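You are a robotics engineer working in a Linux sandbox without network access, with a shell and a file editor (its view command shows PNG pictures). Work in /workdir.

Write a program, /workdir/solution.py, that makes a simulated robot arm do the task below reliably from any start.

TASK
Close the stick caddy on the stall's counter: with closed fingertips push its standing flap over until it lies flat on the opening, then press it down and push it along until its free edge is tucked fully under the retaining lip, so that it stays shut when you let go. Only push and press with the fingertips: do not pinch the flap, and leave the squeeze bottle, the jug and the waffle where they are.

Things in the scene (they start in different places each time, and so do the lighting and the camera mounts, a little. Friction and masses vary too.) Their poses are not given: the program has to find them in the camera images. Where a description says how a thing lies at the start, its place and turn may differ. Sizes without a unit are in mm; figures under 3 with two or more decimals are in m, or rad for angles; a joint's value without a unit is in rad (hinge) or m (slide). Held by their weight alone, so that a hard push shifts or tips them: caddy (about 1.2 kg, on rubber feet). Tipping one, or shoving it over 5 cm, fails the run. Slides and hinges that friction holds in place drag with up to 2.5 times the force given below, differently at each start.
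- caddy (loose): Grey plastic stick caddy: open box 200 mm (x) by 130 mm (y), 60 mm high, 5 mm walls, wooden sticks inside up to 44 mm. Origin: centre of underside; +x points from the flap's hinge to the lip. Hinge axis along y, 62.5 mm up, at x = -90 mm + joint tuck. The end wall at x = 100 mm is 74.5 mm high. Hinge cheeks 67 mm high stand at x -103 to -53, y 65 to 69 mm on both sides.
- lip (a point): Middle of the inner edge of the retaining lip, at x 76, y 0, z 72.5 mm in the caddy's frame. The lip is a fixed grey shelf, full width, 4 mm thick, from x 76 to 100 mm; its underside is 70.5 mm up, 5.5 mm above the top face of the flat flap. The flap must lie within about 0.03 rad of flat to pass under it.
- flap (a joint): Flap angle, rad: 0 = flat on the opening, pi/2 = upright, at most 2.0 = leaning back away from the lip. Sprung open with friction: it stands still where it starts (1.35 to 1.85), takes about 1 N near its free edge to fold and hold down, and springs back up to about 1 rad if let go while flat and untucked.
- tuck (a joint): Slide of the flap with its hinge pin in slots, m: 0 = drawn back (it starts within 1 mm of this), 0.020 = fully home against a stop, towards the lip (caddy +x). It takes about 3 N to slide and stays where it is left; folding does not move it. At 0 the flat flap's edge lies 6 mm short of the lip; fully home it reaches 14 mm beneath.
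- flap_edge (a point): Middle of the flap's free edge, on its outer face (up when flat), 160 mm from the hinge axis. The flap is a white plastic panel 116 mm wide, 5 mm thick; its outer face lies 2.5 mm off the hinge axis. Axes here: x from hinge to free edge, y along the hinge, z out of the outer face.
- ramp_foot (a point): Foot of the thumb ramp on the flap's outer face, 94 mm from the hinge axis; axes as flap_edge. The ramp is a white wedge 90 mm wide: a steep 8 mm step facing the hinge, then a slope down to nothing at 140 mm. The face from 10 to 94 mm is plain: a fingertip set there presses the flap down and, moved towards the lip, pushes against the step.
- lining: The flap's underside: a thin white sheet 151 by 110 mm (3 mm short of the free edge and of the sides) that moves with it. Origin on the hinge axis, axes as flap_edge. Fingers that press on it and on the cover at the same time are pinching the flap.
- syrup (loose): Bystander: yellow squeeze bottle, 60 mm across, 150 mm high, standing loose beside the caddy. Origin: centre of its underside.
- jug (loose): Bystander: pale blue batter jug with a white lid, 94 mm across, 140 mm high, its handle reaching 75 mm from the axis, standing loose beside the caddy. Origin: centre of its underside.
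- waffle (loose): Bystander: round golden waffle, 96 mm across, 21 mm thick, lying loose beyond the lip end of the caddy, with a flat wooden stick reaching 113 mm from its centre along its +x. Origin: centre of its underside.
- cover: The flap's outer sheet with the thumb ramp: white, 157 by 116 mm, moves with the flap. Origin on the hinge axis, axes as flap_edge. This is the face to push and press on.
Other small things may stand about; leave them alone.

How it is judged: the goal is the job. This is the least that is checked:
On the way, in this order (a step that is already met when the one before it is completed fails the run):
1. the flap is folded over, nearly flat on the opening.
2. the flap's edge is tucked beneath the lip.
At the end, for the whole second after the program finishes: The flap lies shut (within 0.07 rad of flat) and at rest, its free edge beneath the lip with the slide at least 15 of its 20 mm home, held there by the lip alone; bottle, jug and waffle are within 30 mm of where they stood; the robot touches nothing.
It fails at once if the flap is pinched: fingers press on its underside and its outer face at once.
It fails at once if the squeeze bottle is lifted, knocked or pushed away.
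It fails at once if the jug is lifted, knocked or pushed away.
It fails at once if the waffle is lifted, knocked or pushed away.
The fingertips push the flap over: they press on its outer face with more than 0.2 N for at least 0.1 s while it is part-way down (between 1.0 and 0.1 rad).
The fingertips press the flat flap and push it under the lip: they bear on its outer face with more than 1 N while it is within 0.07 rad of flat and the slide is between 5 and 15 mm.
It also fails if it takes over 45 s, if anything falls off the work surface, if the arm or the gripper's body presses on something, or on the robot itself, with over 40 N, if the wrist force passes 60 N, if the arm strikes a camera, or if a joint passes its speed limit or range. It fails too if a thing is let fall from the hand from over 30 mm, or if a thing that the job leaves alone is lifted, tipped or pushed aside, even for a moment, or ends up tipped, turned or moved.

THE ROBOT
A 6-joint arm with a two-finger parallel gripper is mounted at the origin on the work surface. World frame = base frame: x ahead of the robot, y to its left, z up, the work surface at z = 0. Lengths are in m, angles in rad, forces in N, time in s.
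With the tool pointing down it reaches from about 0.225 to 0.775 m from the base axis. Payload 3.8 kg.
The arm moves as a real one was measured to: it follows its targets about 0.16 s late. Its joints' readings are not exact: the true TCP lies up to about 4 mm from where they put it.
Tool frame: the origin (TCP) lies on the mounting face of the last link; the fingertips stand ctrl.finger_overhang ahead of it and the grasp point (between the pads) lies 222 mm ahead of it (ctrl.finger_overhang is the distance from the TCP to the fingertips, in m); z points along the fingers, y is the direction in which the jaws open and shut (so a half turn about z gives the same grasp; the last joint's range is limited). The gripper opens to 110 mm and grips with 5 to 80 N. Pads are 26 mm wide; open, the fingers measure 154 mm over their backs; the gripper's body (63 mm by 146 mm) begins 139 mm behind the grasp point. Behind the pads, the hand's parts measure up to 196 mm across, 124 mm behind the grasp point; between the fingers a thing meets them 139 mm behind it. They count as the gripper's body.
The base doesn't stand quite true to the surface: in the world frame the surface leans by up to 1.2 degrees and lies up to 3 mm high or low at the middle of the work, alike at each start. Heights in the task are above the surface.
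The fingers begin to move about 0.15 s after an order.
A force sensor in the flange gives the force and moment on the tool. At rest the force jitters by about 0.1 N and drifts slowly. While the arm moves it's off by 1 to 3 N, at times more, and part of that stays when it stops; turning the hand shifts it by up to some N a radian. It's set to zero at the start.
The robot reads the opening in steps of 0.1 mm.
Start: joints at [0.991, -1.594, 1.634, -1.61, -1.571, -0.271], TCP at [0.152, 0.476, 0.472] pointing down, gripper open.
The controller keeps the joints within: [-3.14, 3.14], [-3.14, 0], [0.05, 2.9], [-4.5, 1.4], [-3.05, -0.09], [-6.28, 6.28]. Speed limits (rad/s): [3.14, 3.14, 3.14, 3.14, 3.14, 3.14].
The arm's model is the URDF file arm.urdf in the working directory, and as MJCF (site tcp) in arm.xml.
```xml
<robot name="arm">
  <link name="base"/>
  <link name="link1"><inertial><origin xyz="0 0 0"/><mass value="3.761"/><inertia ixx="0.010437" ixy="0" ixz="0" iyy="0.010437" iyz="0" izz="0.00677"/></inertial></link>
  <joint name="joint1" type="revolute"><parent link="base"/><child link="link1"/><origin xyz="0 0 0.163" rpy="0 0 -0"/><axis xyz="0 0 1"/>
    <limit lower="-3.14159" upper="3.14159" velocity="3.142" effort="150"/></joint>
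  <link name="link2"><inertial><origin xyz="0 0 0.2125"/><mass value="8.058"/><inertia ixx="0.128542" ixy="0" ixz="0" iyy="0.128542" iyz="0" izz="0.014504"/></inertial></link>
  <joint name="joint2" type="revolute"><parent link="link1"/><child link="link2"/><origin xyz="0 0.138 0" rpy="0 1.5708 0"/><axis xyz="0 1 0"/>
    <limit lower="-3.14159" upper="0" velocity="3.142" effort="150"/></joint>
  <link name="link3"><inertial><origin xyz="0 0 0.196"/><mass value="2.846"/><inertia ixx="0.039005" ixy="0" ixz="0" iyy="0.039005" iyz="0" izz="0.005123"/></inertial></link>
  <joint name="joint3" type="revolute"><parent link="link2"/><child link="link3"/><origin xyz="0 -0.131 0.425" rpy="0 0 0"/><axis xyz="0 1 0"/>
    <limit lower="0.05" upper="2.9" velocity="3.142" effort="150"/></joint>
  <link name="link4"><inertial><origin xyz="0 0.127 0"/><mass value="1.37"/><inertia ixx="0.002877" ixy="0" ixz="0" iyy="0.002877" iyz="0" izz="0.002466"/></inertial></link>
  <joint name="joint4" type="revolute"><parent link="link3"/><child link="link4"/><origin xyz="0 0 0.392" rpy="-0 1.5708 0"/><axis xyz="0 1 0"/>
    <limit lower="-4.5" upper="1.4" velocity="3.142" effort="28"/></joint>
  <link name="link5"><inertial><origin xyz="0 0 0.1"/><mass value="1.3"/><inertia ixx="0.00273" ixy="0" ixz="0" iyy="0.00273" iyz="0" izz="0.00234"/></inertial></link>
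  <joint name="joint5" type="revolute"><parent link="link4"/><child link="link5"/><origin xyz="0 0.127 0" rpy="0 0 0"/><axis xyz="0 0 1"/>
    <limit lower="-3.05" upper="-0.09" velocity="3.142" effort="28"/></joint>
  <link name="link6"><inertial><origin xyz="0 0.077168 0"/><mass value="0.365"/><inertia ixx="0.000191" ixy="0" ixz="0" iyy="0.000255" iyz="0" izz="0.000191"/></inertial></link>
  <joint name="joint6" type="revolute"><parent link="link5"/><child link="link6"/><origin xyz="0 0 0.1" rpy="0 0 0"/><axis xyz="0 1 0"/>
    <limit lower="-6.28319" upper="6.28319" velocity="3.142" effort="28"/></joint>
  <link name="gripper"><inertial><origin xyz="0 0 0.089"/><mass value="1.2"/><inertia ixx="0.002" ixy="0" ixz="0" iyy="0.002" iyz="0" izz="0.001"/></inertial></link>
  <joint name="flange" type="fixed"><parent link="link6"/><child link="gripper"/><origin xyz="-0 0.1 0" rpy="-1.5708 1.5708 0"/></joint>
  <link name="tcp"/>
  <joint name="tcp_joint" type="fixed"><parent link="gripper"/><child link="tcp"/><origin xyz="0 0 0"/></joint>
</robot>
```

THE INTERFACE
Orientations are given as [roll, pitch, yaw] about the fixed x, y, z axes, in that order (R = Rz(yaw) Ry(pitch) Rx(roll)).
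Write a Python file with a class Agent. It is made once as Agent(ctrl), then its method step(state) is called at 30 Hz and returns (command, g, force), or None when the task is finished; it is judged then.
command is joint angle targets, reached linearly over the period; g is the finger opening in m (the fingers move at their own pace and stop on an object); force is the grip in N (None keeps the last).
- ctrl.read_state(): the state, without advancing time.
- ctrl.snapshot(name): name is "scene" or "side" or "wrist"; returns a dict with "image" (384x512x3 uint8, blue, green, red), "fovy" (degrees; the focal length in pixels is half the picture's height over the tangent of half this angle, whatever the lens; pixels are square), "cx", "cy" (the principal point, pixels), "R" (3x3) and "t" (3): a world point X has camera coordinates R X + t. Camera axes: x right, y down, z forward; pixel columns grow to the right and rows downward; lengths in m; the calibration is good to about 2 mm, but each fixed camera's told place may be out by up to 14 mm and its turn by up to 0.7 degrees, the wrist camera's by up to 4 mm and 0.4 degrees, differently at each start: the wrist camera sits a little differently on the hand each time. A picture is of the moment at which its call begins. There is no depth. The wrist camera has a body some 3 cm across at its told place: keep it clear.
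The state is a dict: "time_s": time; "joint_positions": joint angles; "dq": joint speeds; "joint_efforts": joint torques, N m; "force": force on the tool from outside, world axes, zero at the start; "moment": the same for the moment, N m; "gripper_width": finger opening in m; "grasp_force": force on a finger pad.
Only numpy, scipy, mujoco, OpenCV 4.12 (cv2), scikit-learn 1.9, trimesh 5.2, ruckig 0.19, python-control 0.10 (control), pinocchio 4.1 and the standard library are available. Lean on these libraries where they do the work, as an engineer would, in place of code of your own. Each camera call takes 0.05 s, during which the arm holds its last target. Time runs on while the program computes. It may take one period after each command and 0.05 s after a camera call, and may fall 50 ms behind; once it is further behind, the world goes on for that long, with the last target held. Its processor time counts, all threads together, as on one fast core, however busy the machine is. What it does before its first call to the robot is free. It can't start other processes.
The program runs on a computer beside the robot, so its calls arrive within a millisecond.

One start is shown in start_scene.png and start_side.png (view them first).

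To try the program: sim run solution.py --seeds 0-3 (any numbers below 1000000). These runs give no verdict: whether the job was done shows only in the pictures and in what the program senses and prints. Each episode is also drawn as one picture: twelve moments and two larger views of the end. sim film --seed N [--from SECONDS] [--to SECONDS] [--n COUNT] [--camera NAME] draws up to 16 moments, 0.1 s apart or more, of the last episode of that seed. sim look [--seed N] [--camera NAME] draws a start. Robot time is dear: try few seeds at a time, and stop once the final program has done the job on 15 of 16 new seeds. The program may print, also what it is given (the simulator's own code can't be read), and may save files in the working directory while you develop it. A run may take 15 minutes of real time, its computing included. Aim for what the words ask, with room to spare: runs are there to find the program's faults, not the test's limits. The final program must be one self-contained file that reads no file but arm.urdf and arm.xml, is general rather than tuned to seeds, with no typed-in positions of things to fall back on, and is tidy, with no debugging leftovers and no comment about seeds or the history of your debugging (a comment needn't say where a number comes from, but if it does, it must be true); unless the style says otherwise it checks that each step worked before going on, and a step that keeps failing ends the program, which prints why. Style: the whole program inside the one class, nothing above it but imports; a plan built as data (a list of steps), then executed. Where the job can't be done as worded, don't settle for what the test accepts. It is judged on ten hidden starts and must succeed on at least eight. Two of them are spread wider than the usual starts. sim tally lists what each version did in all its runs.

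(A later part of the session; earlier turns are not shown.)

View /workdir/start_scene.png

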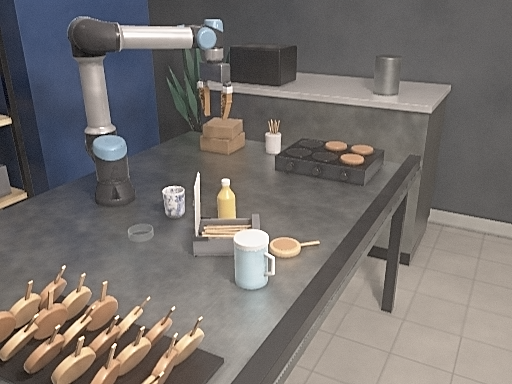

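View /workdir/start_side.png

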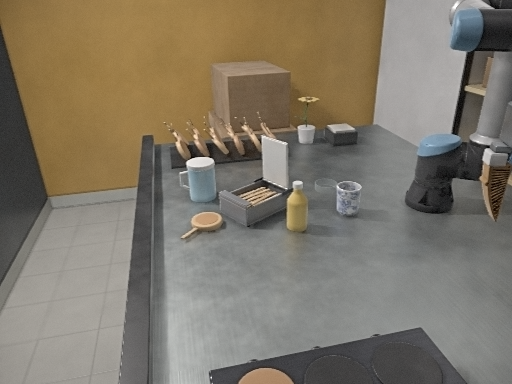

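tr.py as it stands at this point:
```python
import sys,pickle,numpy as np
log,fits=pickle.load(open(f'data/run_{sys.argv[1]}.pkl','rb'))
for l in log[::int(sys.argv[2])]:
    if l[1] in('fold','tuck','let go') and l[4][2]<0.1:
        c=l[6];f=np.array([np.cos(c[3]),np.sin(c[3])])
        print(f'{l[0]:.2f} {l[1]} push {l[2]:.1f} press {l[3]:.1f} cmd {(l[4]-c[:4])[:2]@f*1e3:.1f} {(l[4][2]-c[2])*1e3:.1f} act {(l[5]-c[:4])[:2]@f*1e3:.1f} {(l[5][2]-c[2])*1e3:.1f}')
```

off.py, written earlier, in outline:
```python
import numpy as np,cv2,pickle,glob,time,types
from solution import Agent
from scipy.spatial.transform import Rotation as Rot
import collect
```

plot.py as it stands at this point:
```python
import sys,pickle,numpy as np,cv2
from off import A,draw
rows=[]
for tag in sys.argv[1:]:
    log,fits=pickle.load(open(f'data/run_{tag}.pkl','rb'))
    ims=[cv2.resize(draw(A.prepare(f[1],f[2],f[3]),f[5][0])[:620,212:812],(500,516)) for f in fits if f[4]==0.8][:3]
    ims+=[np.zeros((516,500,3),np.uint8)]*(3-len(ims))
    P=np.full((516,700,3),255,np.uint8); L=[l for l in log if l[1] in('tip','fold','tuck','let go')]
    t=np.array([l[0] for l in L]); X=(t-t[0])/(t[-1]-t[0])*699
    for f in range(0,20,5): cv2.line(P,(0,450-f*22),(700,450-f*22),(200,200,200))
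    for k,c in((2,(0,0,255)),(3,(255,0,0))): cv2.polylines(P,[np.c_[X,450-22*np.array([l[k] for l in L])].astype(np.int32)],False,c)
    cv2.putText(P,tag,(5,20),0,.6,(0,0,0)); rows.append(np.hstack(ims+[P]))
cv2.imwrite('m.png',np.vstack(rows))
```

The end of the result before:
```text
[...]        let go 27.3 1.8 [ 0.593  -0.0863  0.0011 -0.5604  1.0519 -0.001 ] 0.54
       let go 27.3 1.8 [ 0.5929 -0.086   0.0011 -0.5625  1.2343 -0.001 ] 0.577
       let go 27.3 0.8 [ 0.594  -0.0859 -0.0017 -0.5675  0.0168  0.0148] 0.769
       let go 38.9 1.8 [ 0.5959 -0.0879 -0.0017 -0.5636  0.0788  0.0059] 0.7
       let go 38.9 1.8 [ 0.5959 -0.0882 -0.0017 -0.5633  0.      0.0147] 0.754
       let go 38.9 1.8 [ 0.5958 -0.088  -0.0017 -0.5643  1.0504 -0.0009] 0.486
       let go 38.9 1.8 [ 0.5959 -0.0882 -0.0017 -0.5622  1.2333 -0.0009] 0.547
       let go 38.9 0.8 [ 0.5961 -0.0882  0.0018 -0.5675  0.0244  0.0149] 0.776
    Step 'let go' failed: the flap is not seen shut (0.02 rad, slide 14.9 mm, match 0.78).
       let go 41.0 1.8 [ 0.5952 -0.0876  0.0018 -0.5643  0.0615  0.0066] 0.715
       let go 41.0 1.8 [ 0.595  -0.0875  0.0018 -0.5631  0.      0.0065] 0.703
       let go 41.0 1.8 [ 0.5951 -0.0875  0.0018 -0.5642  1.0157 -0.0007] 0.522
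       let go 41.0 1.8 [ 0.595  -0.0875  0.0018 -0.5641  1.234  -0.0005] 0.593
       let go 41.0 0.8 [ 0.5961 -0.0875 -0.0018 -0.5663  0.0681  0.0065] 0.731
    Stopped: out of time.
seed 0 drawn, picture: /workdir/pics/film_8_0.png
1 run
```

```bash
cd /workdir; python plot.py 6fe4; python tr.py 6fe4 4
```

View /workdir/m.png

View /workdir/pics/film_8_0.png

```text
14.83 fold push 0.1 press 1.1 cmd -26.5 89.7 act -31.5 100.7
14.97 fold push -0.2 press 1.9 cmd -24.2 82.3 act -27.8 93.0
15.10 fold push -0.3 press 1.9 cmd -23.3 78.3 act -25.1 85.5
15.23 fold push -1.2 press 1.1 cmd -23.2 77.7 act -23.7 80.3
15.37 fold push -0.9 press 1.3 cmd -23.2 76.9 act -23.2 78.4
15.50 fold push -1.0 press 1.6 cmd -23.2 76.1 act -23.0 77.5
15.63 fold push -1.3 press 1.5 cmd -23.2 75.3 act -23.0 76.6
15.77 fold push -1.3 press 1.7 cmd -23.2 74.5 act -23.0 75.8
15.90 fold push -1.0 press 1.5 cmd -23.2 73.7 act -23.0 75.0
16.03 fold push -1.1 press 1.8 cmd -23.2 72.9 act -23.0 74.3
16.17 fold push -1.1 press 1.6 cmd -23.2 72.1 act -23.0 73.4
16.30 fold push -1.3 press 1.6 cmd -23.2 71.3 act -23.0 72.7
16.43 fold push -1.0 press 1.8 cmd -23.2 70.5 act -23.0 71.9
16.57 fold push -1.1 press 1.7 cmd -23.2 69.7 act -22.9 71.1
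16.70 fold push -0.9 press 1.6 cmd -23.2 68.9 act -22.9 70.3
16.83 fold push -1.1 press 1.5 cmd -23.2 68.1 act -22.9 69.5
16.97 fold push -1.4 press 1.6 cmd -23.2 67.3 act -22.9 68.7
17.10 fold push -1.5 press 2.1 cmd -23.2 66.5 act -22.9 67.9
17.23 fold push -1.6 press 2.0 cmd -23.2 65.7 act -22.9 67.1
17.37 fold push -1.5 press 1.6 cmd -23.2 64.9 act -22.9 66.3
17.50 fold push -1.5 press 1.7 cmd -23.2 64.1 act -22.9 65.5
17.63 fold push -1.4 press 1.3 cmd -23.2 63.3 act -22.9 64.7
17.77 fold push -1.2 press 1.6 cmd -23.2 62.5 act -22.9 63.9
17.90 fold push -1.3 press 1.9 cmd -23.2 61.7 act -22.9 63.1
18.03 fold push -1.0 press 4.8 cmd -23.2 60.9 act -22.8 62.4
18.17 fold push -0.1 press 7.3 cmd -23.2 60.3 act -22.7 61.8
18.30 fold push 0.3 press 9.7 cmd -23.2 60.4 act -22.7 61.3
18.43 fold push 0.8 press 10.0 cmd -23.2 60.6 act -22.6 61.3
18.57 tuck push 1.0 press 9.6 cmd -21.7 60.7 act -22.6 61.3
18.70 tuck push 3.3 press 9.5 cmd -19.7 60.8 act -22.0 61.3
18.83 tuck push 3.9 press 8.9 cmd -17.7 61.0 act -20.3 61.4
18.97 tuck push 3.5 press 8.3 cmd -15.7 61.0 act -18.4 61.5
19.10 tuck push 3.4 press 8.2 cmd -13.7 61.1 act -16.4 61.5
19.23 tuck push 4.1 press 8.1 cmd -11.7 61.2 act -14.5 61.6
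19.37 tuck push 3.9 press 7.1 cmd -9.7 61.2 act -12.5 61.6
19.50 tuck push 3.7 press 7.5 cmd -7.7 61.2 act -10.5 61.6
19.63 tuck push 3.8 press 7.6 cmd -5.7 61.2 act -8.5 61.7
19.77 tuck push 3.6 press 7.6 cmd -3.7 61.2 act -6.5 61.7
19.90 tuck push 4.0 press 7.2 cmd -1.7 61.3 act -4.5 61.7
20.03 tuck push 4.2 press 7.2 cmd 0.0 61.3 act -2.5 61.7
20.17 tuck push 4.0 press 7.1 cmd 1.0 61.3 act -0.8 61.7
20.30 tuck push 4.1 press 7.0 cmd 1.9 61.3 act 0.4 61.7
20.43 tuck push 3.6 press 6.7 cmd 2.8 61.3 act 1.4 61.7
20.57 tuck push 3.6 press 6.5 cmd 3.8 61.2 act 2.4 61.6
20.70 tuck push 3.6 press 6.3 cmd 4.7 61.2 act 3.3 61.6
20.83 tuck push 3.8 press 7.0 cmd 5.6 61.2 act 4.3 61.6
20.97 tuck push 3.7 press 6.4 cmd 6.6 61.2 act 5.2 61.6
21.10 tuck push 3.9 press 6.8 cmd 7.5 61.1 act 6.1 61.6
21.23 tuck push 3.6 press 6.8 cmd 8.4 61.1 act 7.0 61.5
21.37 tuck push 4.1 press 6.8 cmd 9.4 61.1 act 8.0 61.5
21.50 tuck push 4.0 press 6.3 cmd 10.3 61.1 act 8.9 61.5
21.63 tuck push 3.7 press 6.1 cmd 11.2 61.0 act 9.8 61.5
21.77 tuck push 3.8 press 6.5 cmd 12.2 61.0 act 10.8 61.4
21.90 tuck push 3.9 press 6.6 cmd 13.1 61.0 act 11.7 61.4
22.03 tuck push 4.0 press 6.7 cmd 14.0 61.0 act 12.7 61.4
22.17 tuck push 3.9 press 6.4 cmd 15.0 60.9 act 13.6 61.4
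22.30 tuck push 4.1 press 6.3 cmd 15.9 60.9 act 14.5 61.3
22.43 tuck push 6.2 press 7.0 cmd 16.8 60.9 act 15.1 61.2
22.57 tuck push 6.0 press 7.0 cmd 17.8 60.9 act 16.1 61.2
22.70 let go push 6.0 press 6.7 cmd 17.7 61.1 act 17.0 61.2
22.83 let go push 5.5 press 6.0 cmd 17.0 62.5 act 17.2 61.3
22.97 let go push 2.8 press 3.0 cmd 16.2 64.1 act 16.9 62.2
23.10 let go push -0.3 press 0.5 cmd 15.8 64.9 act 16.5 63.6
23.23 let go push -0.6 press 0.5 cmd 15.8 64.9 act 16.1 64.6
23.37 let go push -0.7 press 0.2 cmd 15.8 70.6 act 15.9 65.0
23.50 let go push 0.2 press -2.2 cmd 15.8 92.7 act 15.6 68.9
29.63 fold push 0.4 press -2.0 cmd -10.6 91.7 act -10.0 131.0
29.77 fold push 0.4 press -0.8 cmd -10.6 82.5 act -10.4 102.7
29.90 fold push -0.4 press -1.9 cmd -10.6 82.2 act -10.7 87.4
30.03 fold push -0.6 press -0.2 cmd -10.6 82.2 act -10.7 83.2
30.17 fold push -0.7 press 0.1 cmd -10.6 82.2 act -10.6 82.3
30.30 fold push 0.0 press -0.0 cmd -10.6 82.1 act -10.6 82.2
30.43 fold push -0.1 press 0.1 cmd -10.3 80.9 act -10.6 82.1
30.57 fold push -0.0 press 0.3 cmd -9.7 78.3 act -10.3 81.3
30.70 fold push 0.4 press 0.0 cmd -9.6 77.7 act -9.9 79.3
30.83 fold push 0.1 press 0.2 cmd -9.6 76.9 act -9.7 78.0
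30.97 fold push 0.3 press 0.1 cmd -9.6 76.1 act -9.6 77.2
31.10 fold push 0.3 press 0.4 cmd -9.6 75.3 act -9.6 76.4
31.23 fold push 0.0 press -0.0 cmd -9.6 74.5 act -9.6 75.6
31.37 fold push 0.1 press -0.0 cmd -9.6 73.7 act -9.6 74.8
31.50 fold push 0.2 press 0.0 cmd -9.6 72.9 act -9.6 74.0
31.63 fold push 0.2 press 0.1 cmd -9.6 72.1 act -9.6 73.2
31.77 fold push 0.2 press -0.0 cmd -9.6 71.3 act -9.6 72.4
31.90 fold push 0.1 press -0.2 cmd -9.6 70.5 act -9.6 71.6
32.03 fold push 0.2 press 1.3 cmd -9.6 69.7 act -9.5 70.9
32.17 fold push 0.6 press 2.2 cmd -9.6 68.9 act -9.5 70.2
32.30 fold push 0.1 press 2.1 cmd -9.6 68.1 act -9.5 69.4
32.43 fold push 0.3 press 2.1 cmd -9.6 67.3 act -9.4 68.6
32.57 fold push 1.0 press 4.6 cmd -9.6 66.5 act -9.4 67.9
32.70 fold push 1.7 press 7.7 cmd -9.6 65.9 act -9.3 67.4
32.83 fold push 2.8 press 10.1 cmd -9.6 66.0 act -9.2 66.9
32.97 fold push 3.0 press 10.3 cmd -9.6 66.2 act -9.2 66.8
33.10 tuck push 3.2 press 10.0 cmd -8.1 66.4 act -9.2 66.9
33.23 tuck push 5.6 press 9.9 cmd -6.1 66.5 act -8.6 66.9
33.37 tuck push 5.0 press 8.8 cmd -4.1 66.6 act -6.9 67.0
33.50 tuck push 5.1 press 7.8 cmd -2.1 66.7 act -5.0 67.1
33.63 tuck push 4.5 press 6.8 cmd -0.1 66.7 act -3.0 67.1
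33.77 tuck push 4.1 press 6.5 cmd 0.9 66.7 act -1.0 67.1
33.90 tuck push 4.1 press 6.9 cmd 1.8 66.7 act 0.3 67.1
34.03 tuck push 4.5 press 6.8 cmd 2.7 66.7 act 1.3 67.1
34.17 tuck push 4.4 press 6.4 cmd 3.7 66.7 act 2.3 67.1
34.30 tuck push 4.3 press 6.3 cmd 4.6 66.6 act 3.2 67.1
34.43 tuck push 4.3 press 6.5 cmd 5.5 66.6 act 4.1 67.0
34.57 tuck push 4.5 press 6.8 cmd 6.5 66.6 act 5.1 67.0
34.70 tuck push 4.4 press 6.8 cmd 7.4 66.6 act 6.0 67.0
34.83 tuck push 4.3 press 6.8 cmd 8.3 66.5 act 6.9 67.0
34.97 tuck push 4.1 press 6.2 cmd 9.3 66.5 act 7.9 66.9
35.10 tuck push 3.9 press 6.4 cmd 10.2 66.5 act 8.8 66.9
35.23 tuck push 4.2 press 6.5 cmd 11.1 66.4 act 9.7 66.9
35.37 tuck push 4.3 press 6.6 cmd 12.1 66.4 act 10.7 66.8
35.50 tuck push 4.2 press 6.6 cmd 13.0 66.4 act 11.6 66.8
35.63 tuck push 4.2 press 6.3 cmd 13.9 66.3 act 12.5 66.8
35.77 tuck push 4.2 press 6.3 cmd 14.9 66.3 act 13.5 66.8
35.90 tuck push 5.2 press 6.8 cmd 15.8 66.3 act 14.4 66.7
36.03 tuck push 6.7 press 7.3 cmd 16.7 66.3 act 15.0 66.6
36.17 tuck push 6.5 press 7.2 cmd 17.7 66.3 act 16.0 66.6
36.30 let go push 6.4 press 6.7 cmd 17.5 66.5 act 16.8 66.6
36.43 let go push 6.2 press 5.9 cmd 16.9 67.9 act 17.1 66.7
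36.57 let go push 3.4 press 3.2 cmd 16.0 69.5 act 16.8 67.6
36.70 let go push 0.4 press 0.4 cmd 15.7 70.3 act 16.4 69.0
36.83 let go push -0.1 press 0.4 cmd 15.7 70.3 act 16.0 70.0
36.97 let go push -0.2 press -0.0 cmd 15.7 76.0 act 15.8 70.4
37.10 let go push -0.3 press -1.5 cmd 15.7 98.1 act 15.5 74.3
Traceback (most recent call last):
  File "/workdir/plot.py", line 2, in <module>
    from off import A,draw
  File "/workdir/off.py", line 5, in <module>
    A=Agent(types.SimpleNamespace(finger_overhang=0.2413)); B=collect.Agent(None)
  File "/workdir/solution.py", line 59, in __init__
    self.state = ctrl.read_state()
                 ^^^^^^^^^^^^^^^
AttributeError: 'types.SimpleNamespace' object has no attribute 'read_state'
```

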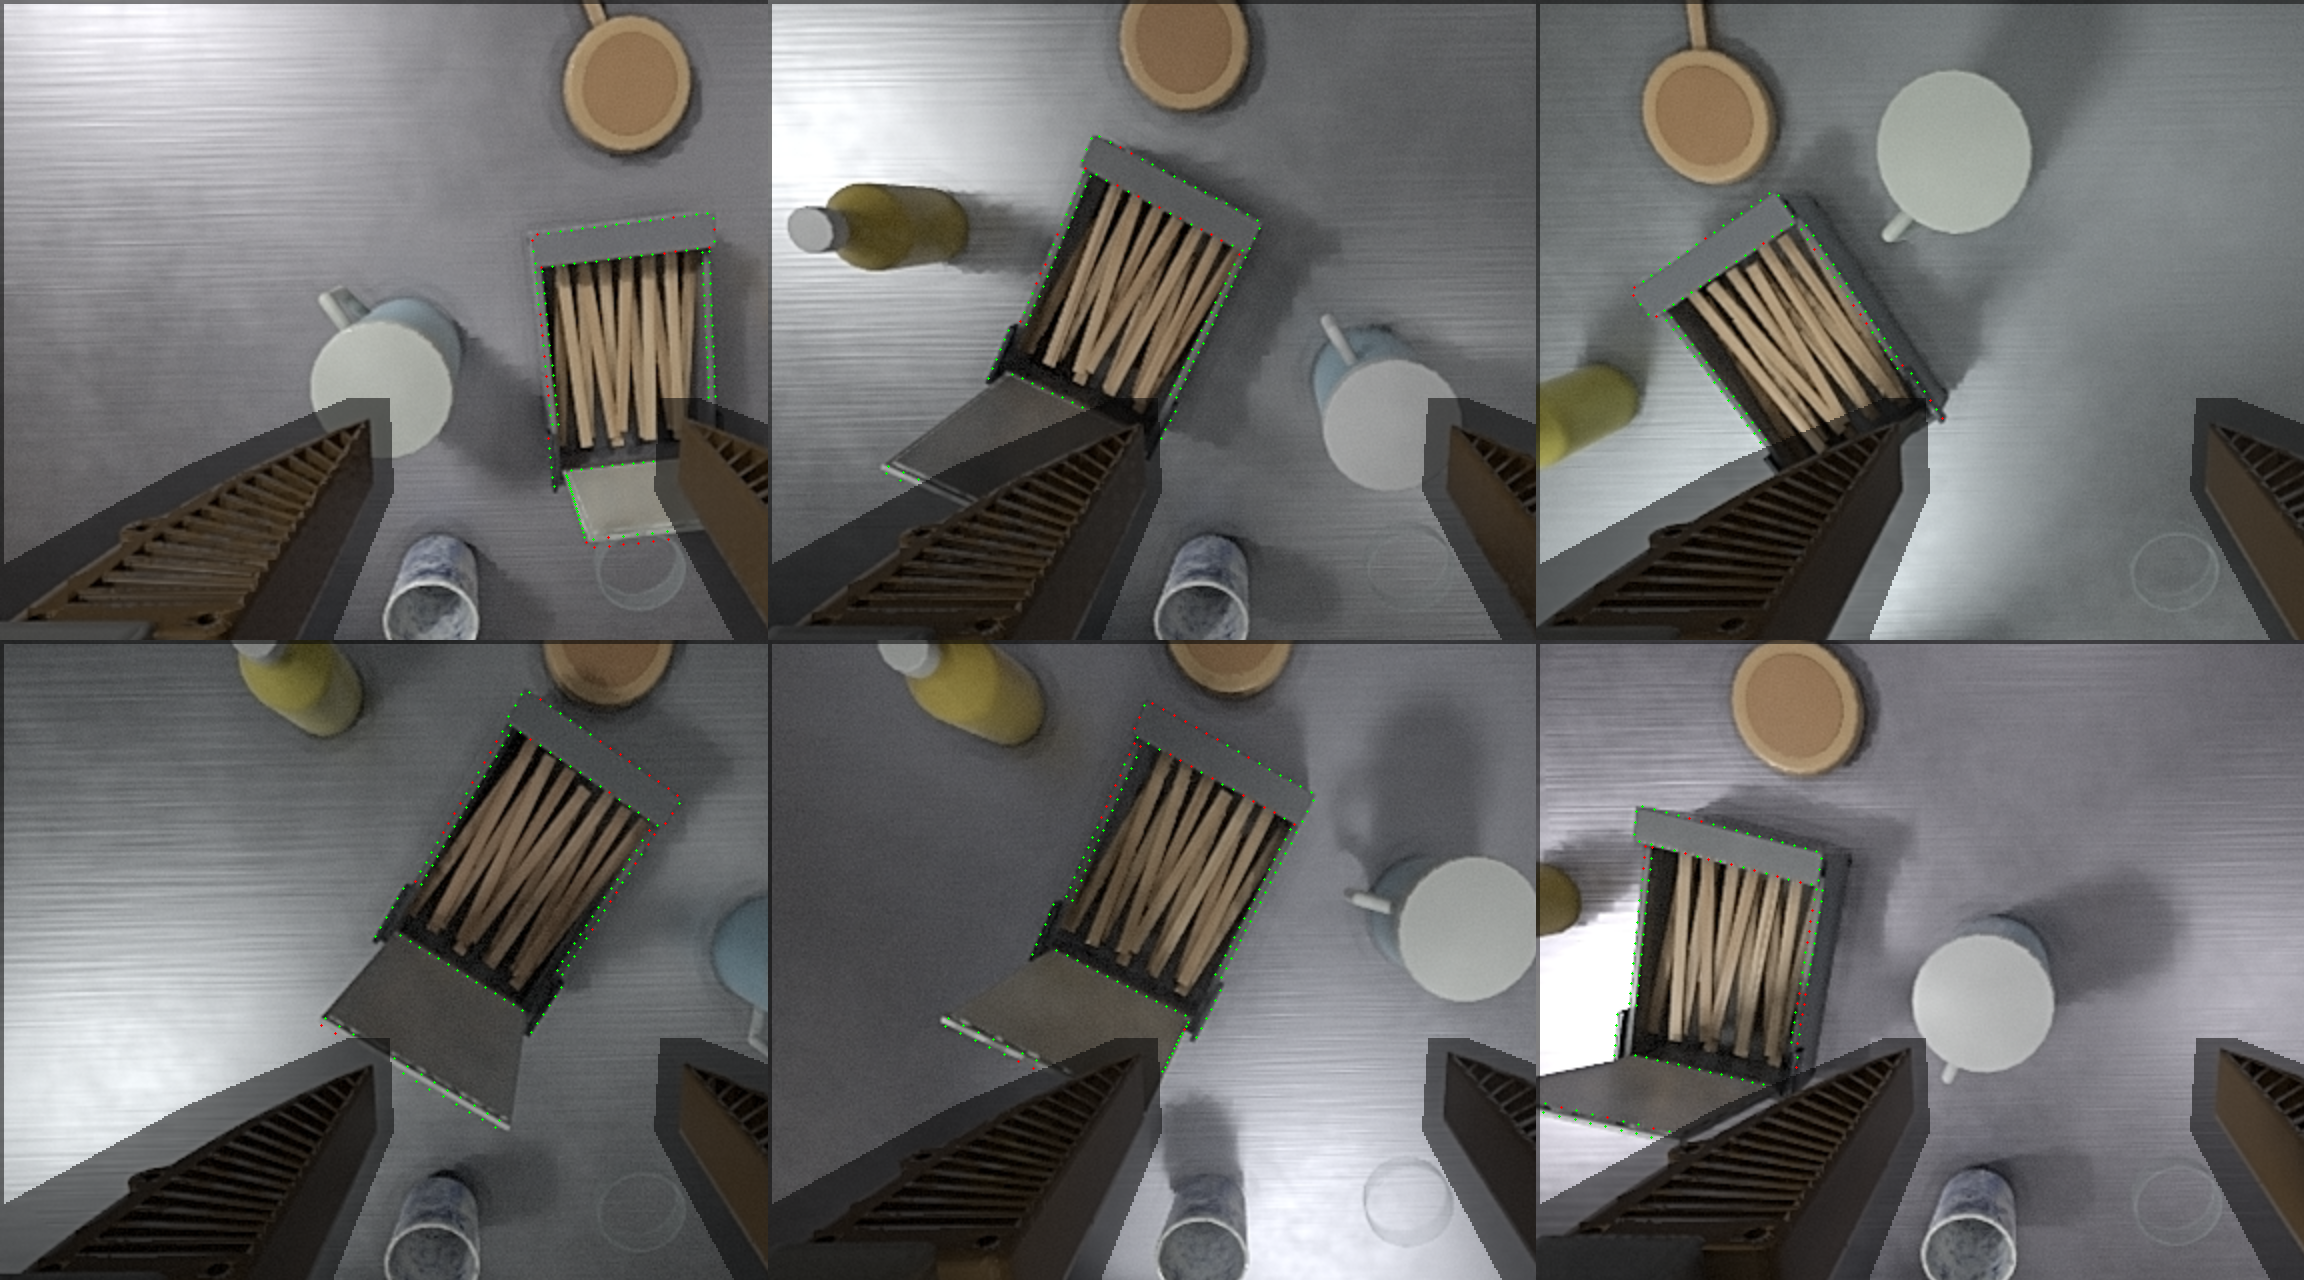

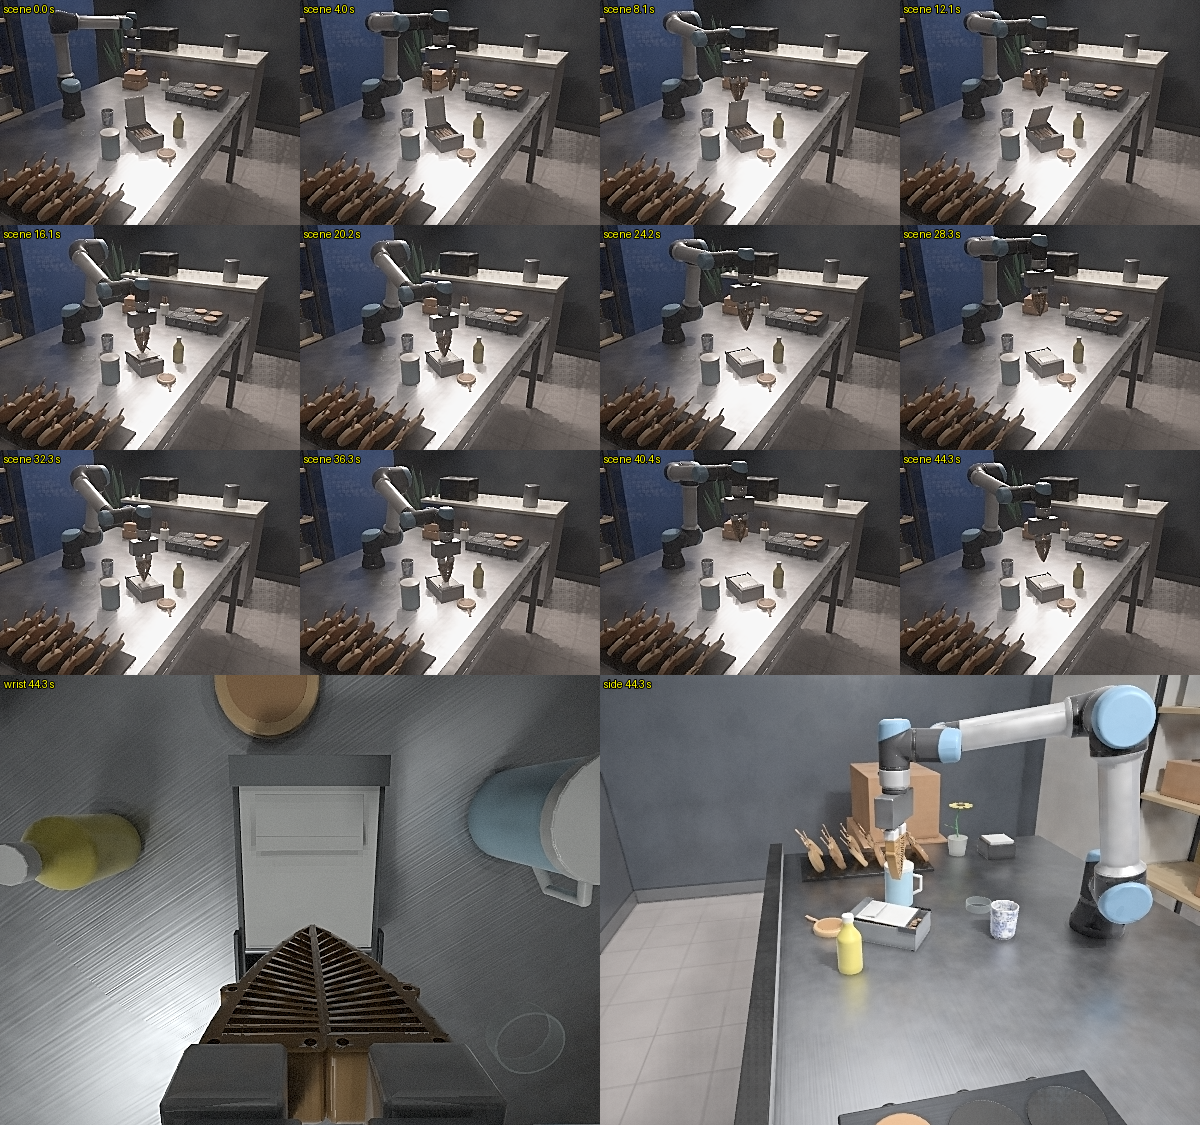

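```bash
cd /workdir; sed -i 's/types.SimpleNamespace(finger_overhang=0.2413)/types.SimpleNamespace(finger_overhang=0.2413,read_state=lambda:dict(joint_positions=[1,-1.6,1.6,-1.6,-1.57,0]))/' off.py
cat > rect.py <<'E'
import sys,pickle,numpy as np,cv2
from off import A,Rot
out=[]
for tag in sys.argv[1:]:
  log,fits=pickle.load(open(f'data/run_{tag}.pkl','rb'))
  for f in [f for f in fits if f[4]==0.8 and f[0]=='let go'][:3]:
    v=A.prepare(f[1],f[2],f[3]); s=f[5][0]
    xs,ys=np.meshgrid(np.arange(.11,-.115,-.00025),np.arange(.08,-.08,-.00025),indexing='ij')
    P=np.dstack([xs,ys,np.full_like(xs,.067)])@Rot.from_euler('z',s[3]).as_matrix().T+s[:3]
    im=cv2.remap(v['image'],A.project(v,P).astype(np.float32),None,cv2.INTER_CUBIC)
    for x in range(-110,110,10):
        r=int((110-x)*4); cv2.line(im,(0,r),(40,r),(0,255,255)); cv2.putText(im,str(x),(0,r),0,.45,(0,255,255))
    out.append(im)
cv2.imwrite('m.png',np.hstack(out))
E
python rect.py 6fe4
```

View /workdir/m.png

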